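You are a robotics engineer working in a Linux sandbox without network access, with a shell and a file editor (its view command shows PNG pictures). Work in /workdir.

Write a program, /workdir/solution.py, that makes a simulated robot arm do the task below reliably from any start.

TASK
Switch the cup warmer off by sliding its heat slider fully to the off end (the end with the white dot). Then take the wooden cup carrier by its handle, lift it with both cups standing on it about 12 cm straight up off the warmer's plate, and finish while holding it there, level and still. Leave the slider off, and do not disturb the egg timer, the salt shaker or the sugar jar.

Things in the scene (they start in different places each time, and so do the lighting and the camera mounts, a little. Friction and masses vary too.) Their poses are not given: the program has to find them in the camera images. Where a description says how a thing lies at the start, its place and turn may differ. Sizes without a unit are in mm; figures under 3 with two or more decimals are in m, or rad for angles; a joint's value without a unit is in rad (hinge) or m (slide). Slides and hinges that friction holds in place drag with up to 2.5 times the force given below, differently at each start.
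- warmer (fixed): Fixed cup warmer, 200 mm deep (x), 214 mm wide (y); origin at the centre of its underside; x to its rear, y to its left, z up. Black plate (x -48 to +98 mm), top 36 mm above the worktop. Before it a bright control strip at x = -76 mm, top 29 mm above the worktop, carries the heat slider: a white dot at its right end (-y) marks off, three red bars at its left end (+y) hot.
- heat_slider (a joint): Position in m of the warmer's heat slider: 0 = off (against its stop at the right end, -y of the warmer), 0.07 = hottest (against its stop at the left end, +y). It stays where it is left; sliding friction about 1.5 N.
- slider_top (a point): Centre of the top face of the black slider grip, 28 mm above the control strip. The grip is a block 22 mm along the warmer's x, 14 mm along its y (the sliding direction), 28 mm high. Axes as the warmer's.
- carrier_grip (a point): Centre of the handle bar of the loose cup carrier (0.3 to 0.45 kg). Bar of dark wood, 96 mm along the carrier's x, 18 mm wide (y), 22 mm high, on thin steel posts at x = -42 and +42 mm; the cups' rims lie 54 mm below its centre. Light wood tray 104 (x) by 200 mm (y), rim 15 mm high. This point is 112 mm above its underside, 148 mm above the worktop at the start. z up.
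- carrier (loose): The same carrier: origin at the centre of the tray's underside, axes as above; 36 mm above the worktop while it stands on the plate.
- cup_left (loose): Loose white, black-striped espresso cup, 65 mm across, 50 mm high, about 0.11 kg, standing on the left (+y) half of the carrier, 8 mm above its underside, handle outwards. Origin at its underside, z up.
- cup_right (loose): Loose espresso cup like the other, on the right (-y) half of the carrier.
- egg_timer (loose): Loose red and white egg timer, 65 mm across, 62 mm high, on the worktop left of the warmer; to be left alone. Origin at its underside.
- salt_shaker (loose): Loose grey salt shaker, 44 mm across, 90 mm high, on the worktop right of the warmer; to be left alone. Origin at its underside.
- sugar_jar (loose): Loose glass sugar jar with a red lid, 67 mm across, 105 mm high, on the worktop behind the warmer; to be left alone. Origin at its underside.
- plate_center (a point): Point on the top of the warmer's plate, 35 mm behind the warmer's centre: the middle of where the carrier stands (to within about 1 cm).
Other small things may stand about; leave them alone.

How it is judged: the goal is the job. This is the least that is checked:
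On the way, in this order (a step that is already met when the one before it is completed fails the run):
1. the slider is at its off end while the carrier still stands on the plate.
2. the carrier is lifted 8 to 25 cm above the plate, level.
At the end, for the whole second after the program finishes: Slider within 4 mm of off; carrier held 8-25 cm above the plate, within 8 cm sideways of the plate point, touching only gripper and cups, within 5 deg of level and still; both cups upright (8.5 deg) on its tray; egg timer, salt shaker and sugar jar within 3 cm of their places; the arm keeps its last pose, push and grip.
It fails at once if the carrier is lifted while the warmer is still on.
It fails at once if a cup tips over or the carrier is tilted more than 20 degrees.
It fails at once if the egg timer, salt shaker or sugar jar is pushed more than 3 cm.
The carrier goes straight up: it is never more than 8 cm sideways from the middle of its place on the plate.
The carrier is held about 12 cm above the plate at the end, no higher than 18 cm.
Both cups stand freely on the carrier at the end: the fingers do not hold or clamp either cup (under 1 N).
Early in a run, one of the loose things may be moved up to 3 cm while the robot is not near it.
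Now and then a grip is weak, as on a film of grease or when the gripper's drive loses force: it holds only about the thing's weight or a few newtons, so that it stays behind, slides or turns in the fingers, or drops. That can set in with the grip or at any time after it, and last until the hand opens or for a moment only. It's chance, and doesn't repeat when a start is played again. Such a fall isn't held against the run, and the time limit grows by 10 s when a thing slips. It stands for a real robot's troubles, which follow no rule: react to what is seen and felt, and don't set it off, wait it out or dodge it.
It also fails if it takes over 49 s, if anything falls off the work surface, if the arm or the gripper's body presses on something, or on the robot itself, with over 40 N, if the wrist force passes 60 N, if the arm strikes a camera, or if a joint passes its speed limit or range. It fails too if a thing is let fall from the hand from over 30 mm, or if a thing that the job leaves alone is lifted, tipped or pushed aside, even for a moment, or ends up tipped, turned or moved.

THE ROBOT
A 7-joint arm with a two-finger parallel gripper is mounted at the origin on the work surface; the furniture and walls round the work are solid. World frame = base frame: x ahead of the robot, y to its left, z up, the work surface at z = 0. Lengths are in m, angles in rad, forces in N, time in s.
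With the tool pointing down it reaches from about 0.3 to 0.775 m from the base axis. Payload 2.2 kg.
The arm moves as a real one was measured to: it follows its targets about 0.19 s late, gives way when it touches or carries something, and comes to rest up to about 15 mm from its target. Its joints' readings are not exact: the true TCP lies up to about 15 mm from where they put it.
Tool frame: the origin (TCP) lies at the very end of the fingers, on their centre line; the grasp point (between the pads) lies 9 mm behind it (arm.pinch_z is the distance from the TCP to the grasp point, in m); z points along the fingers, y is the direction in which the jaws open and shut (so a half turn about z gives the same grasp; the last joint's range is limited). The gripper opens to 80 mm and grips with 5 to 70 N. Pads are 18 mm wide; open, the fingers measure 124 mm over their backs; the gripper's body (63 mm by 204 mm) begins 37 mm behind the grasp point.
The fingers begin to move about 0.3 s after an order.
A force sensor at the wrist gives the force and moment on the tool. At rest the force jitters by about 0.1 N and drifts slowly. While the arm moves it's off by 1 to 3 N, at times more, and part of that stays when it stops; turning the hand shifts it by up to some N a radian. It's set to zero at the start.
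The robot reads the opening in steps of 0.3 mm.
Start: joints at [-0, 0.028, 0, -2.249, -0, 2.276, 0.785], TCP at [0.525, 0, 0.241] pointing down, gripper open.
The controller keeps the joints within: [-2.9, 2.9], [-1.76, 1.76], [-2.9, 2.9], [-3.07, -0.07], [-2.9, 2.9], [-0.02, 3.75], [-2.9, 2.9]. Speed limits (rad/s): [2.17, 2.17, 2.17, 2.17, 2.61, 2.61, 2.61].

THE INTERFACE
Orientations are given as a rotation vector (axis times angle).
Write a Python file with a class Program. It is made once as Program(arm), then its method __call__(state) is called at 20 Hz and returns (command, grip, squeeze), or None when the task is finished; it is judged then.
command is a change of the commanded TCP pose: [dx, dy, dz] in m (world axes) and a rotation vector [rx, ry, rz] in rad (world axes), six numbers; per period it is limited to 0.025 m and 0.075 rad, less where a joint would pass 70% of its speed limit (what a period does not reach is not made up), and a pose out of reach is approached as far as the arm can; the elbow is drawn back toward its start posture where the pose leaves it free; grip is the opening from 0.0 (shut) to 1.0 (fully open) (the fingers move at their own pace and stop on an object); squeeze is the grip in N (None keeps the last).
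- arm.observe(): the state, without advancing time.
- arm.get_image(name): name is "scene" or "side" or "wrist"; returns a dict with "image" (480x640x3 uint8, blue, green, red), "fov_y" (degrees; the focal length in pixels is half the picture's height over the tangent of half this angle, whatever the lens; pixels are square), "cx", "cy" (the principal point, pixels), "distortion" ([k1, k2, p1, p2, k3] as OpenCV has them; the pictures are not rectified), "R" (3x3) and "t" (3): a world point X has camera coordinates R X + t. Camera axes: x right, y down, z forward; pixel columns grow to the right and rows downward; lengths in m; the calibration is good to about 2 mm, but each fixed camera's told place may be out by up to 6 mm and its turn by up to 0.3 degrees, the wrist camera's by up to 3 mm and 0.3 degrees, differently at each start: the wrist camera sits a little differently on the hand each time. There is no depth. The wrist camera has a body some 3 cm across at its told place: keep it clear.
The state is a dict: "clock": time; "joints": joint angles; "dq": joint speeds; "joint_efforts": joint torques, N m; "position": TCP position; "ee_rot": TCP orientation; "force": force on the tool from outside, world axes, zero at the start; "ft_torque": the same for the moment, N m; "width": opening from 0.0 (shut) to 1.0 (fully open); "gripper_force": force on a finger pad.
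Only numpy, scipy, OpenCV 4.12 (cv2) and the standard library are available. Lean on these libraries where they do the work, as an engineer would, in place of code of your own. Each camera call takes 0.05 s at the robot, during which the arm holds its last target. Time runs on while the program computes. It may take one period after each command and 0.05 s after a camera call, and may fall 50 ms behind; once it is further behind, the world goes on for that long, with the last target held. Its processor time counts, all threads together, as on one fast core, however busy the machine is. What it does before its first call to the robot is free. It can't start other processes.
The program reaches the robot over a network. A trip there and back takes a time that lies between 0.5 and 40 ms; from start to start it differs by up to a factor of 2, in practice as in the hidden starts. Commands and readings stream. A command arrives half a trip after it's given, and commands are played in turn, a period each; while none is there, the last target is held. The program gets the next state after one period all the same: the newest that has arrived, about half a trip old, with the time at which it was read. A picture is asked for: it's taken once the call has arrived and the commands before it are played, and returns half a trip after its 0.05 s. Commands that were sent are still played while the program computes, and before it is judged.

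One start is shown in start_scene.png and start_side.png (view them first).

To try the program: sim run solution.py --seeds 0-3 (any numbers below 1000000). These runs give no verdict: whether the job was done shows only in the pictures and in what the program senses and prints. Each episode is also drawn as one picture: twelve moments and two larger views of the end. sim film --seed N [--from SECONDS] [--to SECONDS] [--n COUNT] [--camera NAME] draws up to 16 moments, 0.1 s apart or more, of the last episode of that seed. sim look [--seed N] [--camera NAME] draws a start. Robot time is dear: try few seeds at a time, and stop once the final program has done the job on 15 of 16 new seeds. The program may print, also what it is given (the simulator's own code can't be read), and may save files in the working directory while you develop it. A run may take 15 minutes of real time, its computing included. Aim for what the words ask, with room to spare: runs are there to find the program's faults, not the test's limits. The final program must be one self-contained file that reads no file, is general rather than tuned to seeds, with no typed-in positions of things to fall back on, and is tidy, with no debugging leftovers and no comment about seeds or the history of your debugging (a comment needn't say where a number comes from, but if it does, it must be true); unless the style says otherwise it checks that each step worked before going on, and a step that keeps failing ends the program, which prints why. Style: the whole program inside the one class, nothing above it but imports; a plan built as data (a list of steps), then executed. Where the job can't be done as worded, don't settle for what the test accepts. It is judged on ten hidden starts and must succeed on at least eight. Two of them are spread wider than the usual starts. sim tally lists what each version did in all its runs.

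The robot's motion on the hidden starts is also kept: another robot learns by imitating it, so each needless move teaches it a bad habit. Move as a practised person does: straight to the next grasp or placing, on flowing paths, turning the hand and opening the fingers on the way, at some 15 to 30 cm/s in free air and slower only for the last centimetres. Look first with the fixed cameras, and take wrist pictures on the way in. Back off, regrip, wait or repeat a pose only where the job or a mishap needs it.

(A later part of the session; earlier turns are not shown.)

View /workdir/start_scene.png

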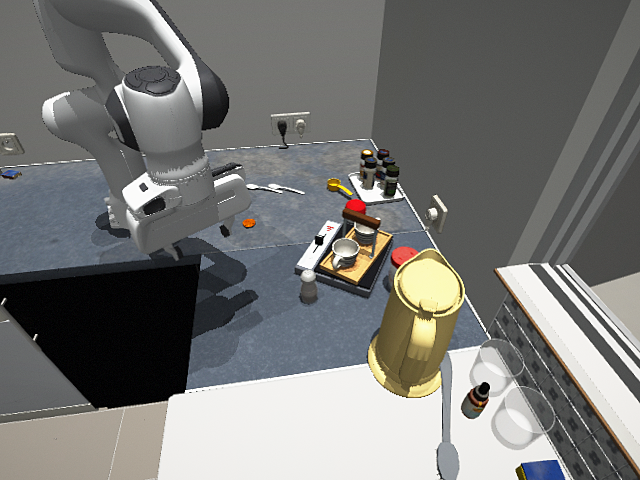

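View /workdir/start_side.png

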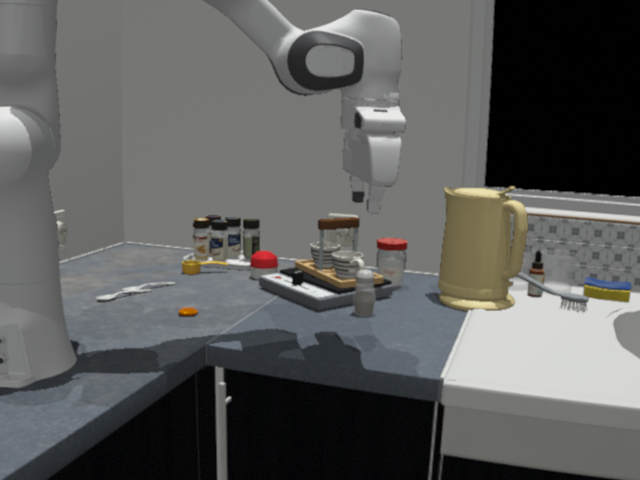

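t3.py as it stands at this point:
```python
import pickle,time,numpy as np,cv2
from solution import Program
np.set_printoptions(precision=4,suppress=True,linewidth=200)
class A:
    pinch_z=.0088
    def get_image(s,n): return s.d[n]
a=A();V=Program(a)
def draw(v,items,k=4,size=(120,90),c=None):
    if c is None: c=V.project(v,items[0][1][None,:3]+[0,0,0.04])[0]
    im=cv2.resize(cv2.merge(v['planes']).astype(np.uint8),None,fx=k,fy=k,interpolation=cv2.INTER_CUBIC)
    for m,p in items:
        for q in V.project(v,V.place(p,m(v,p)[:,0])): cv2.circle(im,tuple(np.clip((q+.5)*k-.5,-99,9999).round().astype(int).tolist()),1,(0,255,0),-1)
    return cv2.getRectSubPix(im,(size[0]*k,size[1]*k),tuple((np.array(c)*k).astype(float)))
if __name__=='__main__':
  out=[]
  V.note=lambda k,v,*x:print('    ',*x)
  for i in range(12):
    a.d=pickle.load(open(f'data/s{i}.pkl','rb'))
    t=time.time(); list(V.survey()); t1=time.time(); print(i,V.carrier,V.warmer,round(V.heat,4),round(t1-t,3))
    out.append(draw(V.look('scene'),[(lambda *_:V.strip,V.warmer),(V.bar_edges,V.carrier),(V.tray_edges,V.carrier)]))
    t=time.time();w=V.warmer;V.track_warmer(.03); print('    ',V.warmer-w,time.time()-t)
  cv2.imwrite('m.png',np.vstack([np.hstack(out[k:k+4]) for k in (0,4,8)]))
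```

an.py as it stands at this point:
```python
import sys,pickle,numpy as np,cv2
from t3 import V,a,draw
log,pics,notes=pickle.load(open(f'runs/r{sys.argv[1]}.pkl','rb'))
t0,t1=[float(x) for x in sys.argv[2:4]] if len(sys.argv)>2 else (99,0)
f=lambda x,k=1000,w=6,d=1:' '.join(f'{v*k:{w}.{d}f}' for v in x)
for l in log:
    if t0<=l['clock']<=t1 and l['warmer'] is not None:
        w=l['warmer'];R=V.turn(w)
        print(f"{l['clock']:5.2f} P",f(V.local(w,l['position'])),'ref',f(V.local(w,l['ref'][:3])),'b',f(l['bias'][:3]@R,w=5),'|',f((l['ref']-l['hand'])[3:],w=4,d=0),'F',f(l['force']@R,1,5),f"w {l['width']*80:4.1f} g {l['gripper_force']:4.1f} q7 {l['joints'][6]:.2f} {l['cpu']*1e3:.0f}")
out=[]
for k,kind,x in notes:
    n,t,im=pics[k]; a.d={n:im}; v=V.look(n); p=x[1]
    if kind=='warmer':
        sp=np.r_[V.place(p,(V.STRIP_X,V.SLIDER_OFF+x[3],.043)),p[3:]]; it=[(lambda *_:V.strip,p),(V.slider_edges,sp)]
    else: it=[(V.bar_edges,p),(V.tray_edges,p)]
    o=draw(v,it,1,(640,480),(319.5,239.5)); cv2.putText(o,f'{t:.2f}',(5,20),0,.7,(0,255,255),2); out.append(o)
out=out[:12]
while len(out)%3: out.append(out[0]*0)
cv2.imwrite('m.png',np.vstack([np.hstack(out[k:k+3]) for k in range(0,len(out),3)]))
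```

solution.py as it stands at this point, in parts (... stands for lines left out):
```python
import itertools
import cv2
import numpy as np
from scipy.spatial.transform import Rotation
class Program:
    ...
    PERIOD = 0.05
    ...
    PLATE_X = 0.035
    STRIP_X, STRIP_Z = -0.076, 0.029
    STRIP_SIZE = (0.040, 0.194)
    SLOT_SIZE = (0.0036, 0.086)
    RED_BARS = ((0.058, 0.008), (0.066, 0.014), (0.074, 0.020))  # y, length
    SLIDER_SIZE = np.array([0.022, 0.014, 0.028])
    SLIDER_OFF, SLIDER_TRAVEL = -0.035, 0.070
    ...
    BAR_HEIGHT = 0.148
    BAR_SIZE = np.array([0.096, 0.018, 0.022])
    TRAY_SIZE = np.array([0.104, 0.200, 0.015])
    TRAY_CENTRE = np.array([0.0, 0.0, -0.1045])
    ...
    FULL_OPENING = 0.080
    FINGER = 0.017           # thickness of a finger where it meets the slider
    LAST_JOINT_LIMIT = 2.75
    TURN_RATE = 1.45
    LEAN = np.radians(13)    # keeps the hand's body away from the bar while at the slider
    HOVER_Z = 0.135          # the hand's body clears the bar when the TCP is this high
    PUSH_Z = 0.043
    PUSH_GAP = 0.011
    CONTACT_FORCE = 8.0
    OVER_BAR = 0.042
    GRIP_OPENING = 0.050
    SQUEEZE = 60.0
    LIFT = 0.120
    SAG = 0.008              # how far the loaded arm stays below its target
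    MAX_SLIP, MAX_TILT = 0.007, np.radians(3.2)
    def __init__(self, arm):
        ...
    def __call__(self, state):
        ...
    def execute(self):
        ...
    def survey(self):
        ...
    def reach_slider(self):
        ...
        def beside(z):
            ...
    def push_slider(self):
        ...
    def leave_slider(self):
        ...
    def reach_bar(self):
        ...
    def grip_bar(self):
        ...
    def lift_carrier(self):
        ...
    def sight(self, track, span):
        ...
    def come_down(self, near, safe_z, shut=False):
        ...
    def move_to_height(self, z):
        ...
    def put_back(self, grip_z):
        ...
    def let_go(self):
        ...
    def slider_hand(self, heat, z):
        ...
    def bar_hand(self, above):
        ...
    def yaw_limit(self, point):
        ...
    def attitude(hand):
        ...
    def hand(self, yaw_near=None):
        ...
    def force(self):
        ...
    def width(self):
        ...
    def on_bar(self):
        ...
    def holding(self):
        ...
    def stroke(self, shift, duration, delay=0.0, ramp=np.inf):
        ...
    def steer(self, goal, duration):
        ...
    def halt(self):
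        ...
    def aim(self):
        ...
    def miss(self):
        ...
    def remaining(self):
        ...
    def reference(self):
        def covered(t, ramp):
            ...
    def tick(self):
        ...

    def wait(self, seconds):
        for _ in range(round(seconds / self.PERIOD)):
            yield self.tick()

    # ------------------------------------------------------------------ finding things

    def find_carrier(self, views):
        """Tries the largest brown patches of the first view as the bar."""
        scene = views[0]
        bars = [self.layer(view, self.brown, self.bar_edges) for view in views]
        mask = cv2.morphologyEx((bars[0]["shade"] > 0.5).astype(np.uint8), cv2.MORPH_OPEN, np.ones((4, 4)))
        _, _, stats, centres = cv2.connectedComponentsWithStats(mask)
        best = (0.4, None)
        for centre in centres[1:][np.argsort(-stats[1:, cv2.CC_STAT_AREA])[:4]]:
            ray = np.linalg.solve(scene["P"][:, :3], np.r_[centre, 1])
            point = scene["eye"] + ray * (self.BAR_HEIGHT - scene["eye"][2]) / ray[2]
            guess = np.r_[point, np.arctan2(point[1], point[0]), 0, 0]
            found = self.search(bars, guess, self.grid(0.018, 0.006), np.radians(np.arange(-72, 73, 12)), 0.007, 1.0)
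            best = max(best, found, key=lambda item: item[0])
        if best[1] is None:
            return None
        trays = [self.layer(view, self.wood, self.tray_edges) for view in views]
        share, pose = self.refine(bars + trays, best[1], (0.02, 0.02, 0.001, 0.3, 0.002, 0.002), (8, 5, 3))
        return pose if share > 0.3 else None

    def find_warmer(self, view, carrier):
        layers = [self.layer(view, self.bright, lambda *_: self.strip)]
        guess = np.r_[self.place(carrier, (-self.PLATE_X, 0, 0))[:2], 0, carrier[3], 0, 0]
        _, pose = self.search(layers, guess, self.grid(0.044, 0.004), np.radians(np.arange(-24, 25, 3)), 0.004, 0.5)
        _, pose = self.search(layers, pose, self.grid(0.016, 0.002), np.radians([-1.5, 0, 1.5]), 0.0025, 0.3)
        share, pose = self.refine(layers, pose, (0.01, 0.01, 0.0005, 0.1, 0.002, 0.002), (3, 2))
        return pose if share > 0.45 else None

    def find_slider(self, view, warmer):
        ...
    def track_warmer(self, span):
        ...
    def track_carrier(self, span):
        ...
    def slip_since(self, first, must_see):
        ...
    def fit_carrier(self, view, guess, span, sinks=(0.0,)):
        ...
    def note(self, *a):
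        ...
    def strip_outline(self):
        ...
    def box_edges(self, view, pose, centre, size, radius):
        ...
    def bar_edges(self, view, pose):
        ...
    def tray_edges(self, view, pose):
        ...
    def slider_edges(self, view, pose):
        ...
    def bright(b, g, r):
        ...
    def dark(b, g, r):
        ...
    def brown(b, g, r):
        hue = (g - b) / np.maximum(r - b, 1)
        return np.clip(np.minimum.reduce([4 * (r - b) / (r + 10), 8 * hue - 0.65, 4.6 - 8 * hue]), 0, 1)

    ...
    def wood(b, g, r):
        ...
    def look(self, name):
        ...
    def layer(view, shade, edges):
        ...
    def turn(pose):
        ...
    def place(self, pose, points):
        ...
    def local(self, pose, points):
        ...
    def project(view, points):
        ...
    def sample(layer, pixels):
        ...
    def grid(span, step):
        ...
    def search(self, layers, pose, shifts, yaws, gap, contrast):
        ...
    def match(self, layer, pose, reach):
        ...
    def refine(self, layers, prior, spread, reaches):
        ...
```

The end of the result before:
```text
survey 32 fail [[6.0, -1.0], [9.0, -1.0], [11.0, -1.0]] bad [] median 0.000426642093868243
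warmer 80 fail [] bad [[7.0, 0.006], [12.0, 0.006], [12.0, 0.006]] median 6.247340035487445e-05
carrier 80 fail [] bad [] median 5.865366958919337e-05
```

```bash
cd /workdir; cat > st2.py <<'E'
import pickle,numpy as np,glob,cv2
from t3 import V,a
import solution
S=V.search;R=V.refine;rec=[]
V.search=lambda *x:(lambda r:(rec.append(round(float(r[0]),2)),r)[1])(S(*x))
V.refine=lambda *x:(lambda r:(rec.append(('sh',round(float(r[0]),2))),r)[1])(R(*x))
for i in range(12):
    a.d=pickle.load(open(f'data/s{i}.pkl','rb')); rec.clear(); list(V.survey()); o=[]
    for n in ('scene','side'):
        v=V.look(n); P=V.project(v,V.place(V.carrier,np.c_[np.linspace(-.035,.035,15),np.zeros((15,2))])).round().astype(int)
        b,g,r=[np.median(p[P[:,1],P[:,0]]) for p in v['planes']]; o.append((int(b),int(g),int(r),round(float((g-b)/(r-b)),2),round(float(4*(r-b)/(r+10)),1)))
    print(i,o,rec)
E
python3 st2.py
```

```text
0 [(35, 43, 57, 0.36, 1.3), (34, 48, 68, 0.41, 1.7)] [0.96, 0.1, 0.14, 0.12, ('sh', 0.69), 0.61, 0.8, ('sh', 0.85), 0.4, ('sh', 0.83)]
1 [(21, 36, 63, 0.36, 2.3), (33, 49, 75, 0.38, 2.0)] [1.0, 0.11, 0.13, 0.07, ('sh', 0.87), 0.62, 0.75, ('sh', 0.86), 0.59, ('sh', 0.93)]
2 [(16, 26, 42, 0.38, 2.0), (30, 42, 62, 0.38, 1.8)] [0.98, 0.1, 0.27, 0.12, ('sh', 0.84), 0.65, 0.73, ('sh', 0.86), 0.54, ('sh', 0.87)]
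3 [(22, 43, 74, 0.4, 2.5), (33, 47, 71, 0.37, 1.9)] [0.98, 0.11, 0.15, 0.17, ('sh', 0.81), 0.77, 0.89, ('sh', 0.92), 0.48, ('sh', 0.87)]
4 [(43, 61, 99, 0.32, 2.1), (50, 60, 80, 0.33, 1.3)] [0.98, 0.08, 0.11, 0.12, ('sh', 0.8), 0.7, 0.77, ('sh', 0.9), 0.38, ('sh', 0.87)]
5 [(29, 39, 57, 0.36, 1.7), (35, 44, 58, 0.39, 1.4)] [1.0, 0.1, 0.12, 0.15, ('sh', 0.88), 0.72, 0.82, ('sh', 0.9), 0.5, ('sh', 0.87)]
6 [(31, 61, 113, 0.37, 2.7), (25, 38, 58, 0.39, 1.9)] [0.96, 0.17, 0.13, 0.11, ('sh', 0.64), 0.57, 0.69, ('sh', 0.82), 0.58, ('sh', 0.97)]
7 [(43, 64, 106, 0.33, 2.2), (31, 48, 72, 0.41, 2.0)] [0.98, 0.13, 0.1, 0.15, ('sh', 0.84), 0.6, 0.76, ('sh', 0.84), 0.45, ('sh', 0.8)]
8 [(36, 50, 80, 0.32, 2.0), (61, 70, 88, 0.33, 1.1)] [0.98, 0.12, 0.11, 0.1, ('sh', 0.87), 0.73, 0.9, ('sh', 0.89), 0.44, ('sh', 0.9)]
9 [(42, 62, 101, 0.34, 2.1), (66, 75, 89, 0.39, 0.9)] [0.95, 0.14, 0.11, 0.16, ('sh', 0.78), 0.48, 0.61, ('sh', 0.76), 0.41, ('sh', 0.93)]
10 [(15, 26, 50, 0.31, 2.3), (49, 57, 73, 0.33, 1.2)] [0.98, 0.16, 0.11, 0.12, ('sh', 0.87), 0.61, 0.73, ('sh', 0.72), 0.55, ('sh', 0.83)]
11 [(23, 43, 77, 0.37, 2.5), (68, 77, 92, 0.38, 0.9)] [0.86, 0.18, 0.16, 0.11, ('sh', 0.76), 0.53, 0.66, ('sh', 0.76), 0.48, ('sh', 0.87)]
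```

```bash
cd /workdir; python3 - <<'E'
s=open('solution.py').read()
def between(a,b,new):
    global s
    i=s.index(a); j=s.index(b,i); s=s[:i]+new+s[j:]
def rep(a,b):
    global s
    assert s.count(a)==1,a; s=s.replace(a,b)
between("    def find_carrier","        trays = [",'''    def find_carrier(self, views):
        """Tries the largest brown patches as the bar: those of the first view, failing that of the next."""
        bars = [self.layer(view, self.brown, self.bar_edges) for view in views]
        shifts, yaws = self.grid(0.018, 0.006), np.radians(np.arange(-72, 73, 12))
        for layer in bars:
            found = [self.search(bars, guess, shifts, yaws, 0.007, 1.0) for guess in self.bar_guesses(layer)]
            score, pose = max(found, key=lambda item: item[0], default=(0.0, None))
            if score > 0.4:
                break
        else:
            return None
''')
rep("bars + trays, best[1],","bars + trays, pose,")
rep("    def find_warmer",'''    def bar_guesses(self, layer):
        mask = cv2.morphologyEx((layer["shade"] > 0.5).astype(np.uint8), cv2.MORPH_OPEN, np.ones((4, 4)))
        _, _, stats, centres = cv2.connectedComponentsWithStats(mask)
        for centre in centres[1:][np.argsort(-stats[1:, cv2.CC_STAT_AREA])[:4]]:
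            ray = np.linalg.solve(layer["P"][:, :3], np.r_[centre, 1])
            point = layer["eye"] + ray * (self.BAR_HEIGHT - layer["eye"][2]) / ray[2]
            yield np.r_[point, np.arctan2(point[1], point[0]), 0, 0]

    def find_warmer''')
rep("[4 * (r - b) / (r + 10), 8 * hue - 0.65, 4.6 - 8 * hue]","[4.5 * (r - b) / (r + 10), 8 * hue - 0.75, 4.75 - 8 * hue]")
open('solution.py','w').write(s)
E
OMP_NUM_THREADS=1 python3 stress.py 0
cat > inj.py <<'E'

Dev=Program
class Program(Dev):
    n=0;k=0
    def __call__(s,st):
        up = st['position'][2]-0.14 if st['gripper_force']>40 else 0
        if s.n==0 and up>0.085: s.n=1; st=dict(st,gripper_force=20.); print('inject felt',st['clock'])
        if s.n==1 and st['gripper_force']<1: s.n=2
        if s.n==2 and up>0.003: s.n=3; s.k=4; print('inject drop',st['clock'])
        r=Dev.__call__(s,st)
        if s.k and r is not None: s.k-=1; r=(r[0],.4,r[2])
        return r
E
cat solution.py devtail.py inj.py > dev2.py; sim run dev2.py --seeds 12-13
```

```text
survey 32 fail [[9.0, -1.0], [12.0, -1.0], [12.0, -1.0]] bad [] median 0.0004487274110195116
warmer 80 fail [] bad [[7.0, 0.006], [12.0, 0.006]] median 6.247340035487445e-05
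carrier 80 fail [] bad [] median 0.00018200796852181785
seed 12: ran (18.3 s, 0.05 s of it while the program computed)
  peaks (forces smoothed over 0.04 s; joint_speed as a share of its limit): {'wrist_N': 11.28, 'joint_speed': 0.54}
  printed:
    2.53 warmer 0.9457 [ 0.5385  0.2528  0.007   0.2534  0.002  -0.0019] 0.7333 0.0463
    3.00 warmer 0.913 [ 0.5386  0.2522  0.0066  0.2543 -0.0024 -0.003 ] 0.9 0.0466
    5.58 warmer 0.9565 [ 0.5384  0.2511  0.0056  0.2534 -0.0018 -0.0044] 0.9 0.0006
    6.04 carrier 0.7672 [ 0.5721  0.2541  0.1538  0.1307 -0.0147 -0.0197]
    6.67 carrier 0.7586 [ 0.5723  0.2525  0.1534  0.1295 -0.0158 -0.0238]
    7.58 carrier 0.6379 [ 0.572   0.2513  0.1532  0.1284 -0.014  -0.0223]
    8.20 carrier 0.6293 [ 0.5738  0.2506  0.1603  0.1254 -0.0149 -0.0172]
    8.68 carrier 0.6379 [ 0.5733  0.2511  0.2306  0.1231 -0.0137 -0.0198]
    inject felt 8.7917
    10.9 s: could not lift the carrier: the grip gave way.
    10.89 carrier 0.6207 [ 0.5711  0.2509  0.1533  0.1205 -0.0149 -0.0224]
    11.27 carrier 0.6207 [ 0.5711  0.251   0.1532  0.1211 -0.0144 -0.0221]
    12.18 carrier 0.6466 [ 0.5711  0.2509  0.1533  0.1193 -0.0151 -0.0223]
    inject drop 12.6
    12.80 carrier 0.6552 [ 0.5706  0.2502  0.1627  0.1177 -0.0148 -0.0172]
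    13.6 s: could not lift the carrier: the grip gave way.
    13.57 carrier 0.7414 [ 0.5712  0.2482  0.1534  0.117  -0.0154 -0.0238]
    14.29 carrier 0.75 [ 0.5708  0.2488  0.1533  0.1179 -0.015  -0.0233]
    15.22 carrier 0.6552 [ 0.5705  0.2483  0.1534  0.1168 -0.0147 -0.0218]
    15.83 carrier 0.6466 [ 0.5718  0.2482  0.1583  0.1143 -0.0186 -0.0161]
    16.31 carrier 0.6552 [ 0.5716  0.2477  0.2312  0.1137 -0.0168 -0.0191]
    16.93 carrier 0.6466 [ 0.5712  0.2481  0.2719  0.1125 -0.0174 -0.0177]
    The slider is off and the carrier is held level above the plate.
    run 14 end 16.93
seed 13: ran (18.12 s)
  peaks (forces smoothed over 0.04 s; joint_speed as a share of its limit): {'wrist_N': 12.54, 'joint_speed': 0.59}
  printed:
    2.48 warmer 0.9457 [0.5781 0.2755 0.0078 0.2971 0.0022 0.002 ] 0.7333 0.0687
    2.94 warmer 0.9348 [0.5774 0.2751 0.007  0.2984 0.0014 0.0015] 0.9 0.0689
    5.81 warmer 0.9565 [ 0.5769  0.2732  0.0056  0.2966  0.0007 -0.0018] 0.9 0.0007
    6.28 carrier 0.8017 [ 0.6044  0.2842  0.1537  0.1393 -0.0121 -0.016 ]
    6.89 carrier 0.8017 [ 0.6049  0.2828  0.1533  0.137  -0.0129 -0.0208]
    7.81 carrier 0.6724 [ 0.6044  0.283   0.1535  0.1415 -0.0132 -0.02  ]
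    8.43 carrier 0.6724 [ 0.6065  0.283   0.1604  0.1376 -0.0164 -0.0131]
    8.89 carrier 0.6724 [ 0.6058  0.2834  0.2321  0.1338 -0.0157 -0.016 ]
    inject felt 9.0083
    11.1 s: could not lift the carrier: the grip gave way.
    11.11 carrier 0.6724 [ 0.6037  0.2828  0.1536  0.134  -0.013  -0.0197]
    11.47 carrier 0.6724 [ 0.6036  0.2828  0.1536  0.1338 -0.0132 -0.0198]
    inject drop 12.3917
    12.39 carrier 0.681 [ 0.6036  0.2839  0.1536  0.1347 -0.013  -0.0192]
    13.5 s: could not lift the carrier: the grip gave way.
    13.46 carrier 0.819 [ 0.6042  0.2827  0.1538  0.1333 -0.0133 -0.0217]
    14.08 carrier 0.8276 [ 0.604   0.2829  0.1536  0.1345 -0.0138 -0.0212]
    15.00 carrier 0.6552 [ 0.6037  0.2837  0.1536  0.1359 -0.012  -0.0197]
    15.62 carrier 0.6466 [ 0.6052  0.2839  0.1607  0.1352 -0.0202 -0.0124]
    16.08 carrier 0.6552 [ 0.604   0.2833  0.2334  0.1338 -0.017  -0.0147]
    16.75 carrier 0.6466 [ 0.6046  0.2837  0.2735  0.1322 -0.0162 -0.014 ]
    The slider is off and the carrier is held level above the plate.
    run 13 end 16.75
seed 12 drawn, picture: /workdir/pics/film_27_12.png
seed 13 drawn, picture: /workdir/pics/film_27_13.png
2 run
```

```bash
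cd /workdir; python3 an.py 14 5.5 17| awk 'NR%2==0' | cut -c1-150
```

View /workdir/pics/film_27_12.png

```text
 5.58 P  -61.4    0.7  125.0 ref  -47.6   -2.0  174.5 b  -1.8  -1.3   1.1 |  -30  -12   59 F   0.5   1.1   0.2 w  9.6 g  0.0 q7 -1.96 39
 5.74 P  -61.8   -2.7  163.0 ref  -27.6   -1.5  178.9 b  -1.8  -1.3   0.5 |  -47  -16   83 F   0.2   0.6   1.0 w 25.9 g  0.0 q7 -2.01 3
 5.84 P  -58.9   -6.1  174.6 ref   -6.4   -1.0  179.1 b  -1.4  -1.1  -0.1 |  -67  -22  113 F  -0.5  -0.6   1.0 w 36.0 g  0.0 q7 -2.02 0
 5.94 P  -48.9   -7.6  180.7 ref   11.5   -0.5  179.0 b  -0.7  -0.8  -0.6 |  -71  -20  117 F  -1.0  -0.2   0.0 w 45.8 g  0.0 q7 -2.02 0
 6.04 P  -30.1   -6.1  185.4 ref   23.2   -0.3  179.0 b   0.0  -0.5  -1.2 |  -65  -15   99 F  -0.2   0.3   0.1 w 49.5 g  0.0 q7 -2.02 80
 6.22 P    8.0   -1.4  185.2 ref   29.4   -1.7  178.4 b  -0.1  -0.4  -1.7 |  -31  -12   54 F   1.7   0.9   1.6 w 50.0 g  0.0 q7 -2.02 0
 6.32 P   20.5   -0.8  178.7 ref   32.4   -4.7  174.9 b  -0.4  -0.4  -1.9 |   -3  -10   39 F   1.5   0.4  -0.2 w 50.0 g  0.0 q7 -2.02 3
 6.42 P   24.7   -2.6  172.0 ref   33.6   -6.2  167.3 b  -0.6  -0.4  -1.6 |   13   -4   25 F   0.9  -0.1  -1.2 w 50.0 g  0.0 q7 -2.02 3
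 6.52 P   26.1   -4.6  169.5 ref   33.6   -6.2  156.9 b  -0.6  -0.3  -1.2 |   15    1   15 F   0.2   0.1  -0.3 w 50.0 g  0.0 q7 -2.02 2
 6.62 P   28.3   -6.2  169.5 ref   33.6   -6.2  147.0 b  -0.4  -0.2  -1.1 |   11    2   14 F   0.5   0.1   0.5 w 50.0 g  0.0 q7 -2.03 2
 6.78 P   29.2   -7.3  161.4 ref   33.5   -6.5  140.1 b  -0.3  -0.1  -1.3 |    7    5    5 F   0.4   0.4   0.9 w 50.0 g  0.0 q7 -2.04 2
 6.88 P   28.0   -7.5  152.2 ref   33.4   -7.5  137.2 b   0.0  -0.0  -1.5 |    6   10   -7 F   0.0   0.5  -0.1 w 50.0 g  0.0 q7 -2.04 3
 6.98 P   28.5   -7.4  143.6 ref   33.4   -7.8  136.9 b   0.3   0.1  -1.4 |    5   10  -10 F   1.0   0.6  -0.1 w 50.0 g  0.0 q7 -2.04 2
 7.08 P   29.9   -8.0  137.3 ref   33.4   -7.8  136.9 b   0.6   0.1  -1.2 |    5    8   -7 F   0.7   0.3  -0.6 w 50.0 g  0.0 q7 -2.04 0
 7.18 P   30.7   -8.9  135.3 ref   33.4   -7.8  136.9 b   0.7   0.2  -1.0 |    6    8   -5 F  -0.1   0.0  -0.3 w 50.0 g  0.0 q7 -2.04 0
 7.28 P   31.8   -9.2  136.2 ref   33.4   -7.8  136.9 b   0.8   0.3  -0.9 |    6    7   -3 F  -0.0   0.1   0.2 w 45.3 g  0.0 q7 -2.04 3
 7.38 P   32.9   -9.0  137.3 ref   33.4   -7.8  136.9 b   0.9   0.4  -0.8 |    6    5   -1 F   0.3   0.1   0.7 w 36.0 g  0.0 q7 -2.04 0
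 7.48 P   33.0   -8.9  137.4 ref   33.4   -7.8  136.9 b   0.9   0.5  -0.8 |    6    4   -1 F   0.1  -0.1   0.1 w 26.1 g  0.0 q7 -2.04 2
 7.58 P   33.0   -8.3  137.4 ref   33.4   -7.8  136.9 b   0.9   0.5  -0.9 |    6    3   -2 F   0.5  -1.2   1.5 w 17.6 g 59.9 q7 -2.04 72
 7.75 P   33.0   -8.4  137.4 ref   33.4   -7.8  139.0 b   1.0   0.5  -0.9 |    6    3   -2 F   0.4   0.8   0.9 w 17.6 g 59.9 q7 -2.04 2
 7.85 P   33.0   -8.4  137.4 ref   33.4   -7.9  145.6 b   1.0   0.6  -0.9 |    5    3   -2 F   0.5   0.8   0.9 w 17.6 g 59.9 q7 -2.04 1
 7.95 P   33.0   -8.4  137.5 ref   33.3   -8.0  157.6 b   1.0   0.6  -0.8 |    5    3   -1 F  -0.2   0.6   0.1 w 17.6 g 59.9 q7 -2.04 4
 8.05 P   33.3   -8.5  137.8 ref   33.3   -8.1  173.0 b   1.0   0.6  -0.5 |    4    2   -1 F  -0.5   0.1  -3.4 w 17.6 g 59.8 q7 -2.04 3
 8.15 P   34.0   -9.1  139.5 ref   33.3   -8.3  189.1 b   1.0   0.7   0.1 |    4    1    2 F  -0.2   0.1  -7.0 w 17.6 g 59.8 q7 -2.04 2
 8.32 P   35.7   -9.8  158.4 ref   33.3   -8.4  205.2 b   0.9   0.8   0.7 |    6    3   -2 F   0.1  -0.3  -6.6 w 17.6 g 59.8 q7 -2.05 2
 8.43 P   36.9   -9.5  174.5 ref   33.3   -8.5  221.2 b   0.7   0.9   1.3 |    6    1    2 F   0.5   0.1  -5.2 w 17.6 g 59.8 q7 -2.05 4
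 8.53 P   36.5   -9.2  189.3 ref   33.2   -8.7  237.2 b   0.5   0.9   1.8 |    5    0    4 F   0.3   0.3  -5.9 w 17.6 g 59.8 q7 -2.05 2
 8.62 P   35.1   -9.1  204.3 ref   33.2   -8.8  251.3 b   0.4   1.0   2.3 |    5    1    2 F  -0.5   0.3  -5.8 w 17.6 g 59.8 q7 -2.05 2
 8.79 P   34.1   -9.5  230.4 ref   33.2   -8.8  256.6 b   0.3   1.0   2.6 |    6    3    0 F   0.5   0.3  -4.9 w 17.6 g 20.0 q7 -2.05 2
 8.89 P   34.5   -9.8  242.7 ref   33.2   -8.8  254.3 b   0.2   1.1   2.7 |    8    2    4 F  -0.0  -0.1  -4.5 w 17.6 g 59.8 q7 -2.05 0
 8.99 P   34.7   -9.9  248.8 ref   33.2   -8.8  246.6 b   0.1   1.1   2.7 |    8   -0    7 F   0.5   0.2  -4.1 w 17.6 g 59.8 q7 -2.05 3
 9.09 P   34.4   -9.8  248.7 ref   33.2   -8.7  232.5 b   0.1   1.2   2.9 |    8   -0    6 F   0.4   0.0  -5.1 w 17.6 g 59.8 q7 -2.05 1
 9.19 P   33.5   -9.8  245.1 ref   33.1   -8.6  213.4 b   0.0   1.3   2.9 |    8    2    1 F   0.4  -0.1  -4.6 w 17.6 g 59.8 q7 -2.05 2
 9.29 P   31.1  -10.0  236.9 ref   33.1   -8.5  193.0 b   0.1   1.3   2.9 |    8    8  -11 F   0.2   0.5  -4.6 w 17.6 g 59.8 q7 -2.05 3
 9.39 P   30.4   -9.9  222.5 ref   33.1   -8.5  175.5 b   0.3   1.4   2.9 |    8    8  -14 F  -0.1   0.2  -4.4 w 17.6 g 59.8 q7 -2.05 4
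 9.49 P   31.1   -9.6  202.4 ref   33.0   -8.4  163.7 b   0.4   1.5   3.0 |    7    5   -9 F   0.8   0.7  -4.7 w 17.6 g 59.8 q7 -2.05 2
 9.59 P   31.1   -9.4  180.4 ref   33.0   -8.4  155.9 b   0.5   1.5   3.4 |    7    3   -9 F   0.8   0.4  -6.5 w 17.6 g 59.8 q7 -2.05 3
 9.69 P   30.2   -9.5  162.7 ref   33.0   -8.4  150.9 b   0.7   1.6   4.0 |    8    5  -15 F   0.2  -0.0  -7.8 w 17.6 g 59.8 q7 -2.05 3
 9.79 P   30.2   -9.6  152.8 ref   33.0   -8.3  146.9 b   0.8   1.7   4.6 |    8    7  -19 F   0.4   0.4  -7.3 w 17.6 g 59.8 q7 -2.05 0
 9.89 P   31.3   -9.3  149.5 ref   33.0   -8.3  142.9 b   1.0   1.7   5.1 |    8    5  -15 F   0.2  -0.1  -6.4 w 17.6 g 59.8 q7 -2.05 4
 9.99 P   32.5   -9.0  149.0 ref   33.0   -8.3  138.9 b   1.0   1.8   5.4 |    8    3  -10 F   0.4   0.5  -5.4 w 17.6 g 59.8 q7 -2.05 3
10.09 P   32.7   -8.8  147.8 ref   33.0   -8.3  134.9 b   1.0   1.8   5.4 |    7    2   -8 F   0.5   0.1  -5.4 w 17.6 g 59.8 q7 -2.05 4
10.19 P   31.9   -8.8  143.7 ref   33.0   -8.3  131.0 b   1.1   1.8   5.2 |    7    2   -8 F   0.4  -0.0  -5.1 w 17.6 g 59.8 q7 -2.05 1
10.29 P   30.9   -8.8  137.5 ref   33.0   -8.3  129.8 b   1.2   1.8   5.2 |    7    3  -10 F  -8.0  -0.8  11.5 w 17.6 g 59.8 q7 -2.05 4
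10.39 P   31.9   -8.7  137.6 ref   33.0   -8.3  129.8 b   1.3   1.9   5.1 |    7    2   -6 F  -1.1   0.2   0.5 w 17.6 g 59.9 q7 -2.05 0
10.49 P   32.1   -8.7  137.5 ref   33.0   -8.3  129.8 b   1.3   1.9   4.8 |    7    1   -4 F  -1.2   0.1   1.0 w 17.6 g 59.9 q7 -2.05 0
10.59 P   32.1   -8.7  137.5 ref   33.0   -8.3  129.8 b   1.4   1.9   4.4 |    7    2   -4 F  -1.8   0.1   2.1 w 17.6 g 59.9 q7 -2.05 2
10.69 P   32.7   -8.7  137.0 ref   33.0   -8.3  129.8 b   1.4   1.9   4.0 |    7    1   -2 F   0.5   0.1   0.6 w 22.4 g  0.0 q7 -2.05 3
10.79 P   33.2   -8.6  135.1 ref   33.0   -8.3  129.8 b   1.4   2.0   3.7 |    7   -0   -0 F   0.0  -0.3   0.1 w 31.4 g  0.0 q7 -2.05 0
10.89 P   33.1   -8.7  133.0 ref   33.0   -8.3  129.8 b   1.4   2.0   3.5 |    7    0   -2 F   0.1  -0.1   0.1 w 41.5 g  0.0 q7 -2.05 75
11.07 P   32.8   -8.7  132.1 ref   32.7   -8.4  130.0 b   1.4   2.0   3.3 |    6    2   -3 F   0.0   0.0   0.1 w 49.8 g  0.0 q7 -2.05 3
11.17 P   32.8   -8.7  132.1 ref   32.2   -8.8  131.5 b   1.4   2.0   3.2 |    5    3   -4 F  -0.1  -0.1  -0.2 w 50.0 g  0.0 q7 -2.05 0
11.27 P   33.1   -8.7  132.2 ref   31.9   -9.0  133.9 b   1.4   2.1   3.1 |    4    3   -3 F   0.0   0.0   0.0 w 50.0 g  0.0 q7 -2.05 55
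11.43 P   33.4   -9.0  132.3 ref   31.9   -9.0  136.0 b   1.3   2.1   3.0 |    5    3   -2 F   0.1  -0.2   0.3 w 50.0 g  0.0 q7 -2.05 2
11.53 P   33.4   -9.1  132.4 ref   31.9   -9.0  136.7 b   1.3   2.1   3.0 |    5    3   -2 F   0.1  -0.1  -0.0 w 50.0 g  0.0 q7 -2.05 0
11.63 P   33.7   -9.1  133.3 ref   31.9   -9.0  136.7 b   1.2   2.1   3.1 |    6    2   -1 F   0.1   0.1   0.0 w 50.0 g  0.0 q7 -2.05 3
11.73 P   34.2   -8.9  135.0 ref   31.9   -9.0  136.7 b   1.0   2.1   3.2 |    6    1    2 F  -0.0   0.4   0.4 w 50.0 g  0.0 q7 -2.05 0
11.83 P   34.7   -8.9  136.6 ref   31.9   -9.0  136.7 b   0.9   2.1   3.2 |    6   -1    4 F   0.1   0.1   0.4 w 48.8 g  0.0 q7 -2.05 3
11.93 P   34.9   -8.8  137.2 ref   31.9   -9.0  136.7 b   0.7   2.1   3.1 |    7   -1    5 F   0.3   0.2   0.1 w 40.7 g  0.0 q7 -2.05 0
12.03 P   34.9   -8.8  137.2 ref   31.9   -9.0  136.7 b   0.5   2.1   3.1 |    7   -1    5 F   0.2   0.3   0.3 w 31.2 g  0.0 q7 -2.05 0
12.13 P   34.9   -8.8  137.2 ref   31.9   -9.0  136.7 b   0.3   2.1   3.0 |    7   -1    5 F   0.2   0.1   0.2 w 21.1 g  0.0 q7 -2.05 2
12.30 P   34.9   -8.8  137.2 ref   31.9   -9.0  137.3 b   0.2   2.1   3.0 |    6   -1    5 F   0.8   0.4   0.1 w 17.6 g 59.9 q7 -2.05 0
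12.40 P   34.9   -8.8  137.2 ref   32.0   -9.0  141.4 b  -0.0   2.1   3.0 |    5   -0    5 F   0.6   0.5   0.5 w 17.6 g 59.9 q7 -2.05 1
12.50 P   34.9   -8.8  137.2 ref   32.2   -9.0  150.8 b  -0.2   2.1   3.0 |    5   -0    4 F   0.9   0.5  -0.4 w 17.6 g 59.9 q7 -2.05 3
12.60 P   35.0   -9.0  137.5 ref   32.6   -9.1  164.9 b  -0.4   2.1   3.2 |    4   -0    4 F  -0.0   0.0  -3.2 w 17.6 g 59.8 q7 -2.05 3
12.70 P   35.3   -9.3  138.7 ref   33.0   -9.1  180.9 b  -0.6   2.1   3.7 |    4   -1    5 F   0.4   0.4  -6.9 w 17.6 g 59.7 q7 -2.05 0
12.80 P   34.6   -9.4  144.1 ref   33.4   -9.2  196.9 b  -0.7   2.1   4.3 |    4    0    3 F  -0.1   0.3  -7.3 w 17.6 g 59.7 q7 -2.05 72
12.97 P   34.5   -9.5  171.2 ref   33.4   -9.2  195.6 b  -0.8   2.1   4.8 |    4    1    3 F   0.6   0.1  -0.7 w 20.4 g  0.0 q7 -2.05 0
13.07 P   36.5   -9.1  191.4 ref   33.4   -9.2  195.6 b  -1.0   2.1   4.7 |    5   -4   14 F   0.7   0.2   1.3 w 28.9 g  0.0 q7 -2.05 2
13.18 P   36.9   -9.0  204.1 ref   33.4   -9.2  195.6 b  -1.2   2.1   4.1 |    6   -8   21 F   0.3   0.2   1.6 w 31.7 g  0.0 q7 -2.05 0
13.28 P   36.1   -9.0  205.1 ref   33.4   -9.2  195.6 b  -1.4   2.1   3.5 |    6   -8   20 F   0.5   0.2   0.9 w 27.2 g  0.0 q7 -2.05 0
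13.38 P   34.0   -9.3  200.0 ref   33.4   -9.2  195.6 b  -1.4   2.1   3.1 |    6   -4   11 F  -0.1   0.3  -0.1 w 22.4 g  0.0 q7 -2.05 2
13.47 P   32.9   -9.5  195.3 ref   33.4   -9.2  195.6 b  -1.4   2.1   3.0 |    6   -1    4 F  -0.0   0.1  -0.4 w 30.4 g  0.0 q7 -2.05 0
13.57 P   32.6   -9.6  193.7 ref   33.4   -9.2  195.6 b  -1.4   2.1   3.1 |    6   -0    2 F  -0.1  -0.0  -0.3 w 40.2 g  0.0 q7 -2.05 78
13.74 P   33.3   -9.5  194.5 ref   32.9   -9.9  195.0 b  -1.4   2.2   3.2 |    6   -1    4 F   0.0  -0.0   0.4 w 49.5 g  0.0 q7 -2.05 2
13.84 P   33.7   -9.5  195.0 ref   31.9  -11.2  191.6 b  -1.4   2.2   3.2 |    6   -2    6 F   0.4   0.5   0.3 w 50.0 g  0.0 q7 -2.05 2
13.94 P   33.7   -9.6  195.0 ref   31.4  -11.8  183.8 b  -1.4   2.2   3.2 |    6   -2    7 F   0.2   0.5   0.3 w 50.0 g  0.0 q7 -2.05 2
14.04 P   33.7  -10.3  194.8 ref   31.3  -11.8  172.2 b  -1.5   2.1   3.1 |    6   -1    7 F   0.7   0.4   0.4 w 50.0 g  0.0 q7 -2.05 2
14.14 P   32.2  -11.4  192.5 ref   31.3  -11.7  159.1 b  -1.5   2.1   2.7 |    7    1    2 F   0.8   0.1   1.0 w 50.0 g  0.0 q7 -2.05 1
14.24 P   29.8  -12.1  185.2 ref   31.3  -11.7  147.8 b  -1.5   2.2   2.2 |    7    3   -5 F   0.8  -0.4   0.7 w 50.0 g  0.0 q7 -2.05 3
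14.42 P   29.2  -11.9  161.0 ref   31.2  -11.5  140.3 b  -1.3   2.2   2.0 |    7    2   -3 F  -0.0  -0.2  -0.6 w 50.0 g  0.0 q7 -2.05 0
14.52 P   29.1  -11.8  148.3 ref   31.1  -11.2  137.2 b  -1.2   2.2   2.2 |    8    2   -6 F   0.3   0.4  -0.5 w 50.0 g  0.0 q7 -2.05 2
14.62 P   28.9  -11.7  141.5 ref   31.1  -11.0  136.8 b  -1.1   2.2   2.5 |    8    3   -9 F   0.4   0.3  -0.5 w 50.0 g  0.0 q7 -2.05 3
14.72 P   29.1  -11.7  140.5 ref   31.1  -11.0  136.8 b  -0.9   2.3   2.6 |    8    3   -8 F   0.4   0.4   0.3 w 50.0 g  0.0 q7 -2.05 2
14.82 P   29.8  -11.6  140.8 ref   31.1  -11.0  136.8 b  -0.8   2.3   2.6 |    8    2   -6 F   0.5   0.2   0.2 w 50.0 g  0.0 q7 -2.05 0
14.92 P   30.1  -11.5  140.9 ref   31.1  -11.0  136.8 b  -0.8   2.3   2.4 |    8    1   -4 F   0.2   0.0   0.2 w 45.3 g  0.0 q7 -2.05 1
15.02 P   30.0  -11.5  140.9 ref   31.1  -11.0  136.8 b  -0.7   2.3   2.2 |    8    1   -4 F   0.2  -0.0   0.1 w 36.0 g  0.0 q7 -2.05 1
15.12 P   30.0  -11.5  140.8 ref   31.1  -11.0  136.8 b  -0.7   2.4   2.0 |    8    1   -5 F   0.3   0.2   0.1 w 26.1 g  0.0 q7 -2.05 0
15.22 P   30.2  -10.7  140.7 ref   31.1  -11.0  136.8 b  -0.6   2.4   1.8 |    7    0   -4 F   0.5  -1.2   1.1 w 17.6 g 60.0 q7 -2.05 59
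15.38 P   30.2  -10.7  140.7 ref   31.0  -11.0  138.9 b  -0.5   2.3   1.5 |    6    1   -3 F  -0.2   0.2   1.4 w 17.6 g 59.9 q7 -2.05 1
15.48 P   30.2  -10.7  140.7 ref   31.0  -11.0  145.7 b  -0.5   2.3   1.3 |    6    1   -3 F  -0.0   0.3   1.6 w 17.6 g 59.9 q7 -2.05 2
15.58 P   30.2  -10.7  140.7 ref   31.0  -11.1  158.0 b  -0.4   2.3   1.2 |    5    1   -3 F  -0.0   0.3   1.5 w 17.6 g 59.9 q7 -2.05 1
15.68 P   30.3  -10.7  140.9 ref   30.9  -11.1  173.9 b  -0.4   2.3   1.3 |    5    0   -2 F   0.2  -0.2  -2.8 w 17.6 g 59.9 q7 -2.05 0
15.78 P   30.8  -11.2  142.3 ref   30.8  -11.1  190.4 b  -0.4   2.3   1.8 |    5   -0    1 F  -0.2  -0.0  -7.1 w 17.6 g 59.8 q7 -2.05 2
15.96 P   32.3  -11.3  159.6 ref   30.7  -11.1  206.9 b  -0.4   2.3   2.4 |    4    0    1 F   0.1   0.0  -5.8 w 17.6 g 59.8 q7 -2.05 4
16.06 P   33.4  -11.3  176.2 ref   30.6  -11.2  223.4 b  -0.6   2.3   3.0 |    3   -0    5 F   0.6  -0.2  -5.4 w 17.6 g 59.8 q7 -2.05 3
16.16 P   33.0  -11.5  192.0 ref   30.6  -11.2  239.8 b  -0.7   2.3   3.5 |    3   -0    6 F   0.6  -0.1  -5.8 w 17.6 g 59.8 q7 -2.05 2
16.26 P   31.9  -11.8  207.9 ref   30.5  -11.2  254.2 b  -0.8   2.4   3.9 |    2    1    4 F   0.1   0.5  -5.6 w 17.6 g 59.8 q7 -2.05 2
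16.43 P   30.9  -11.9  234.2 ref   30.4  -11.2  263.9 b  -0.8   2.4   4.1 |    2    1    3 F   0.3  -0.2  -5.4 w 17.6 g 59.8 q7 -2.05 0
16.52 P   31.1  -11.7  246.2 ref   30.4  -11.2  268.1 b  -0.9   2.4   4.1 |    3   -1    6 F   0.2   0.2  -5.1 w 17.6 g 59.8 q7 -2.05 2
16.62 P   31.0  -11.6  253.4 ref   30.4  -11.3  268.7 b  -0.9   2.5   4.3 |    3   -1    7 F   0.4   0.7  -5.0 w 17.6 g 59.8 q7 -2.05 2
16.73 P   30.7  -11.7  257.0 ref   30.4  -11.3  268.7 b  -0.9   2.5   4.5 |    3   -0    5 F   0.6  -0.2  -5.1 w 17.6 g 59.8 q7 -2.05 4
16.82 P   30.7  -11.7  258.6 ref   30.4  -11.3  268.7 b  -0.9   2.5   4.9 |    3    1    3 F   0.2   0.2  -5.2 w 17.6 g 59.8 q7 -2.05 2
16.93 P   30.9  -11.7  259.4 ref   30.4  -11.3  268.7 b  -0.9   2.5   5.1 |    3    1    2 F   0.3   0.0  -5.4 w 17.6 g 59.8 q7 -2.05 72
```

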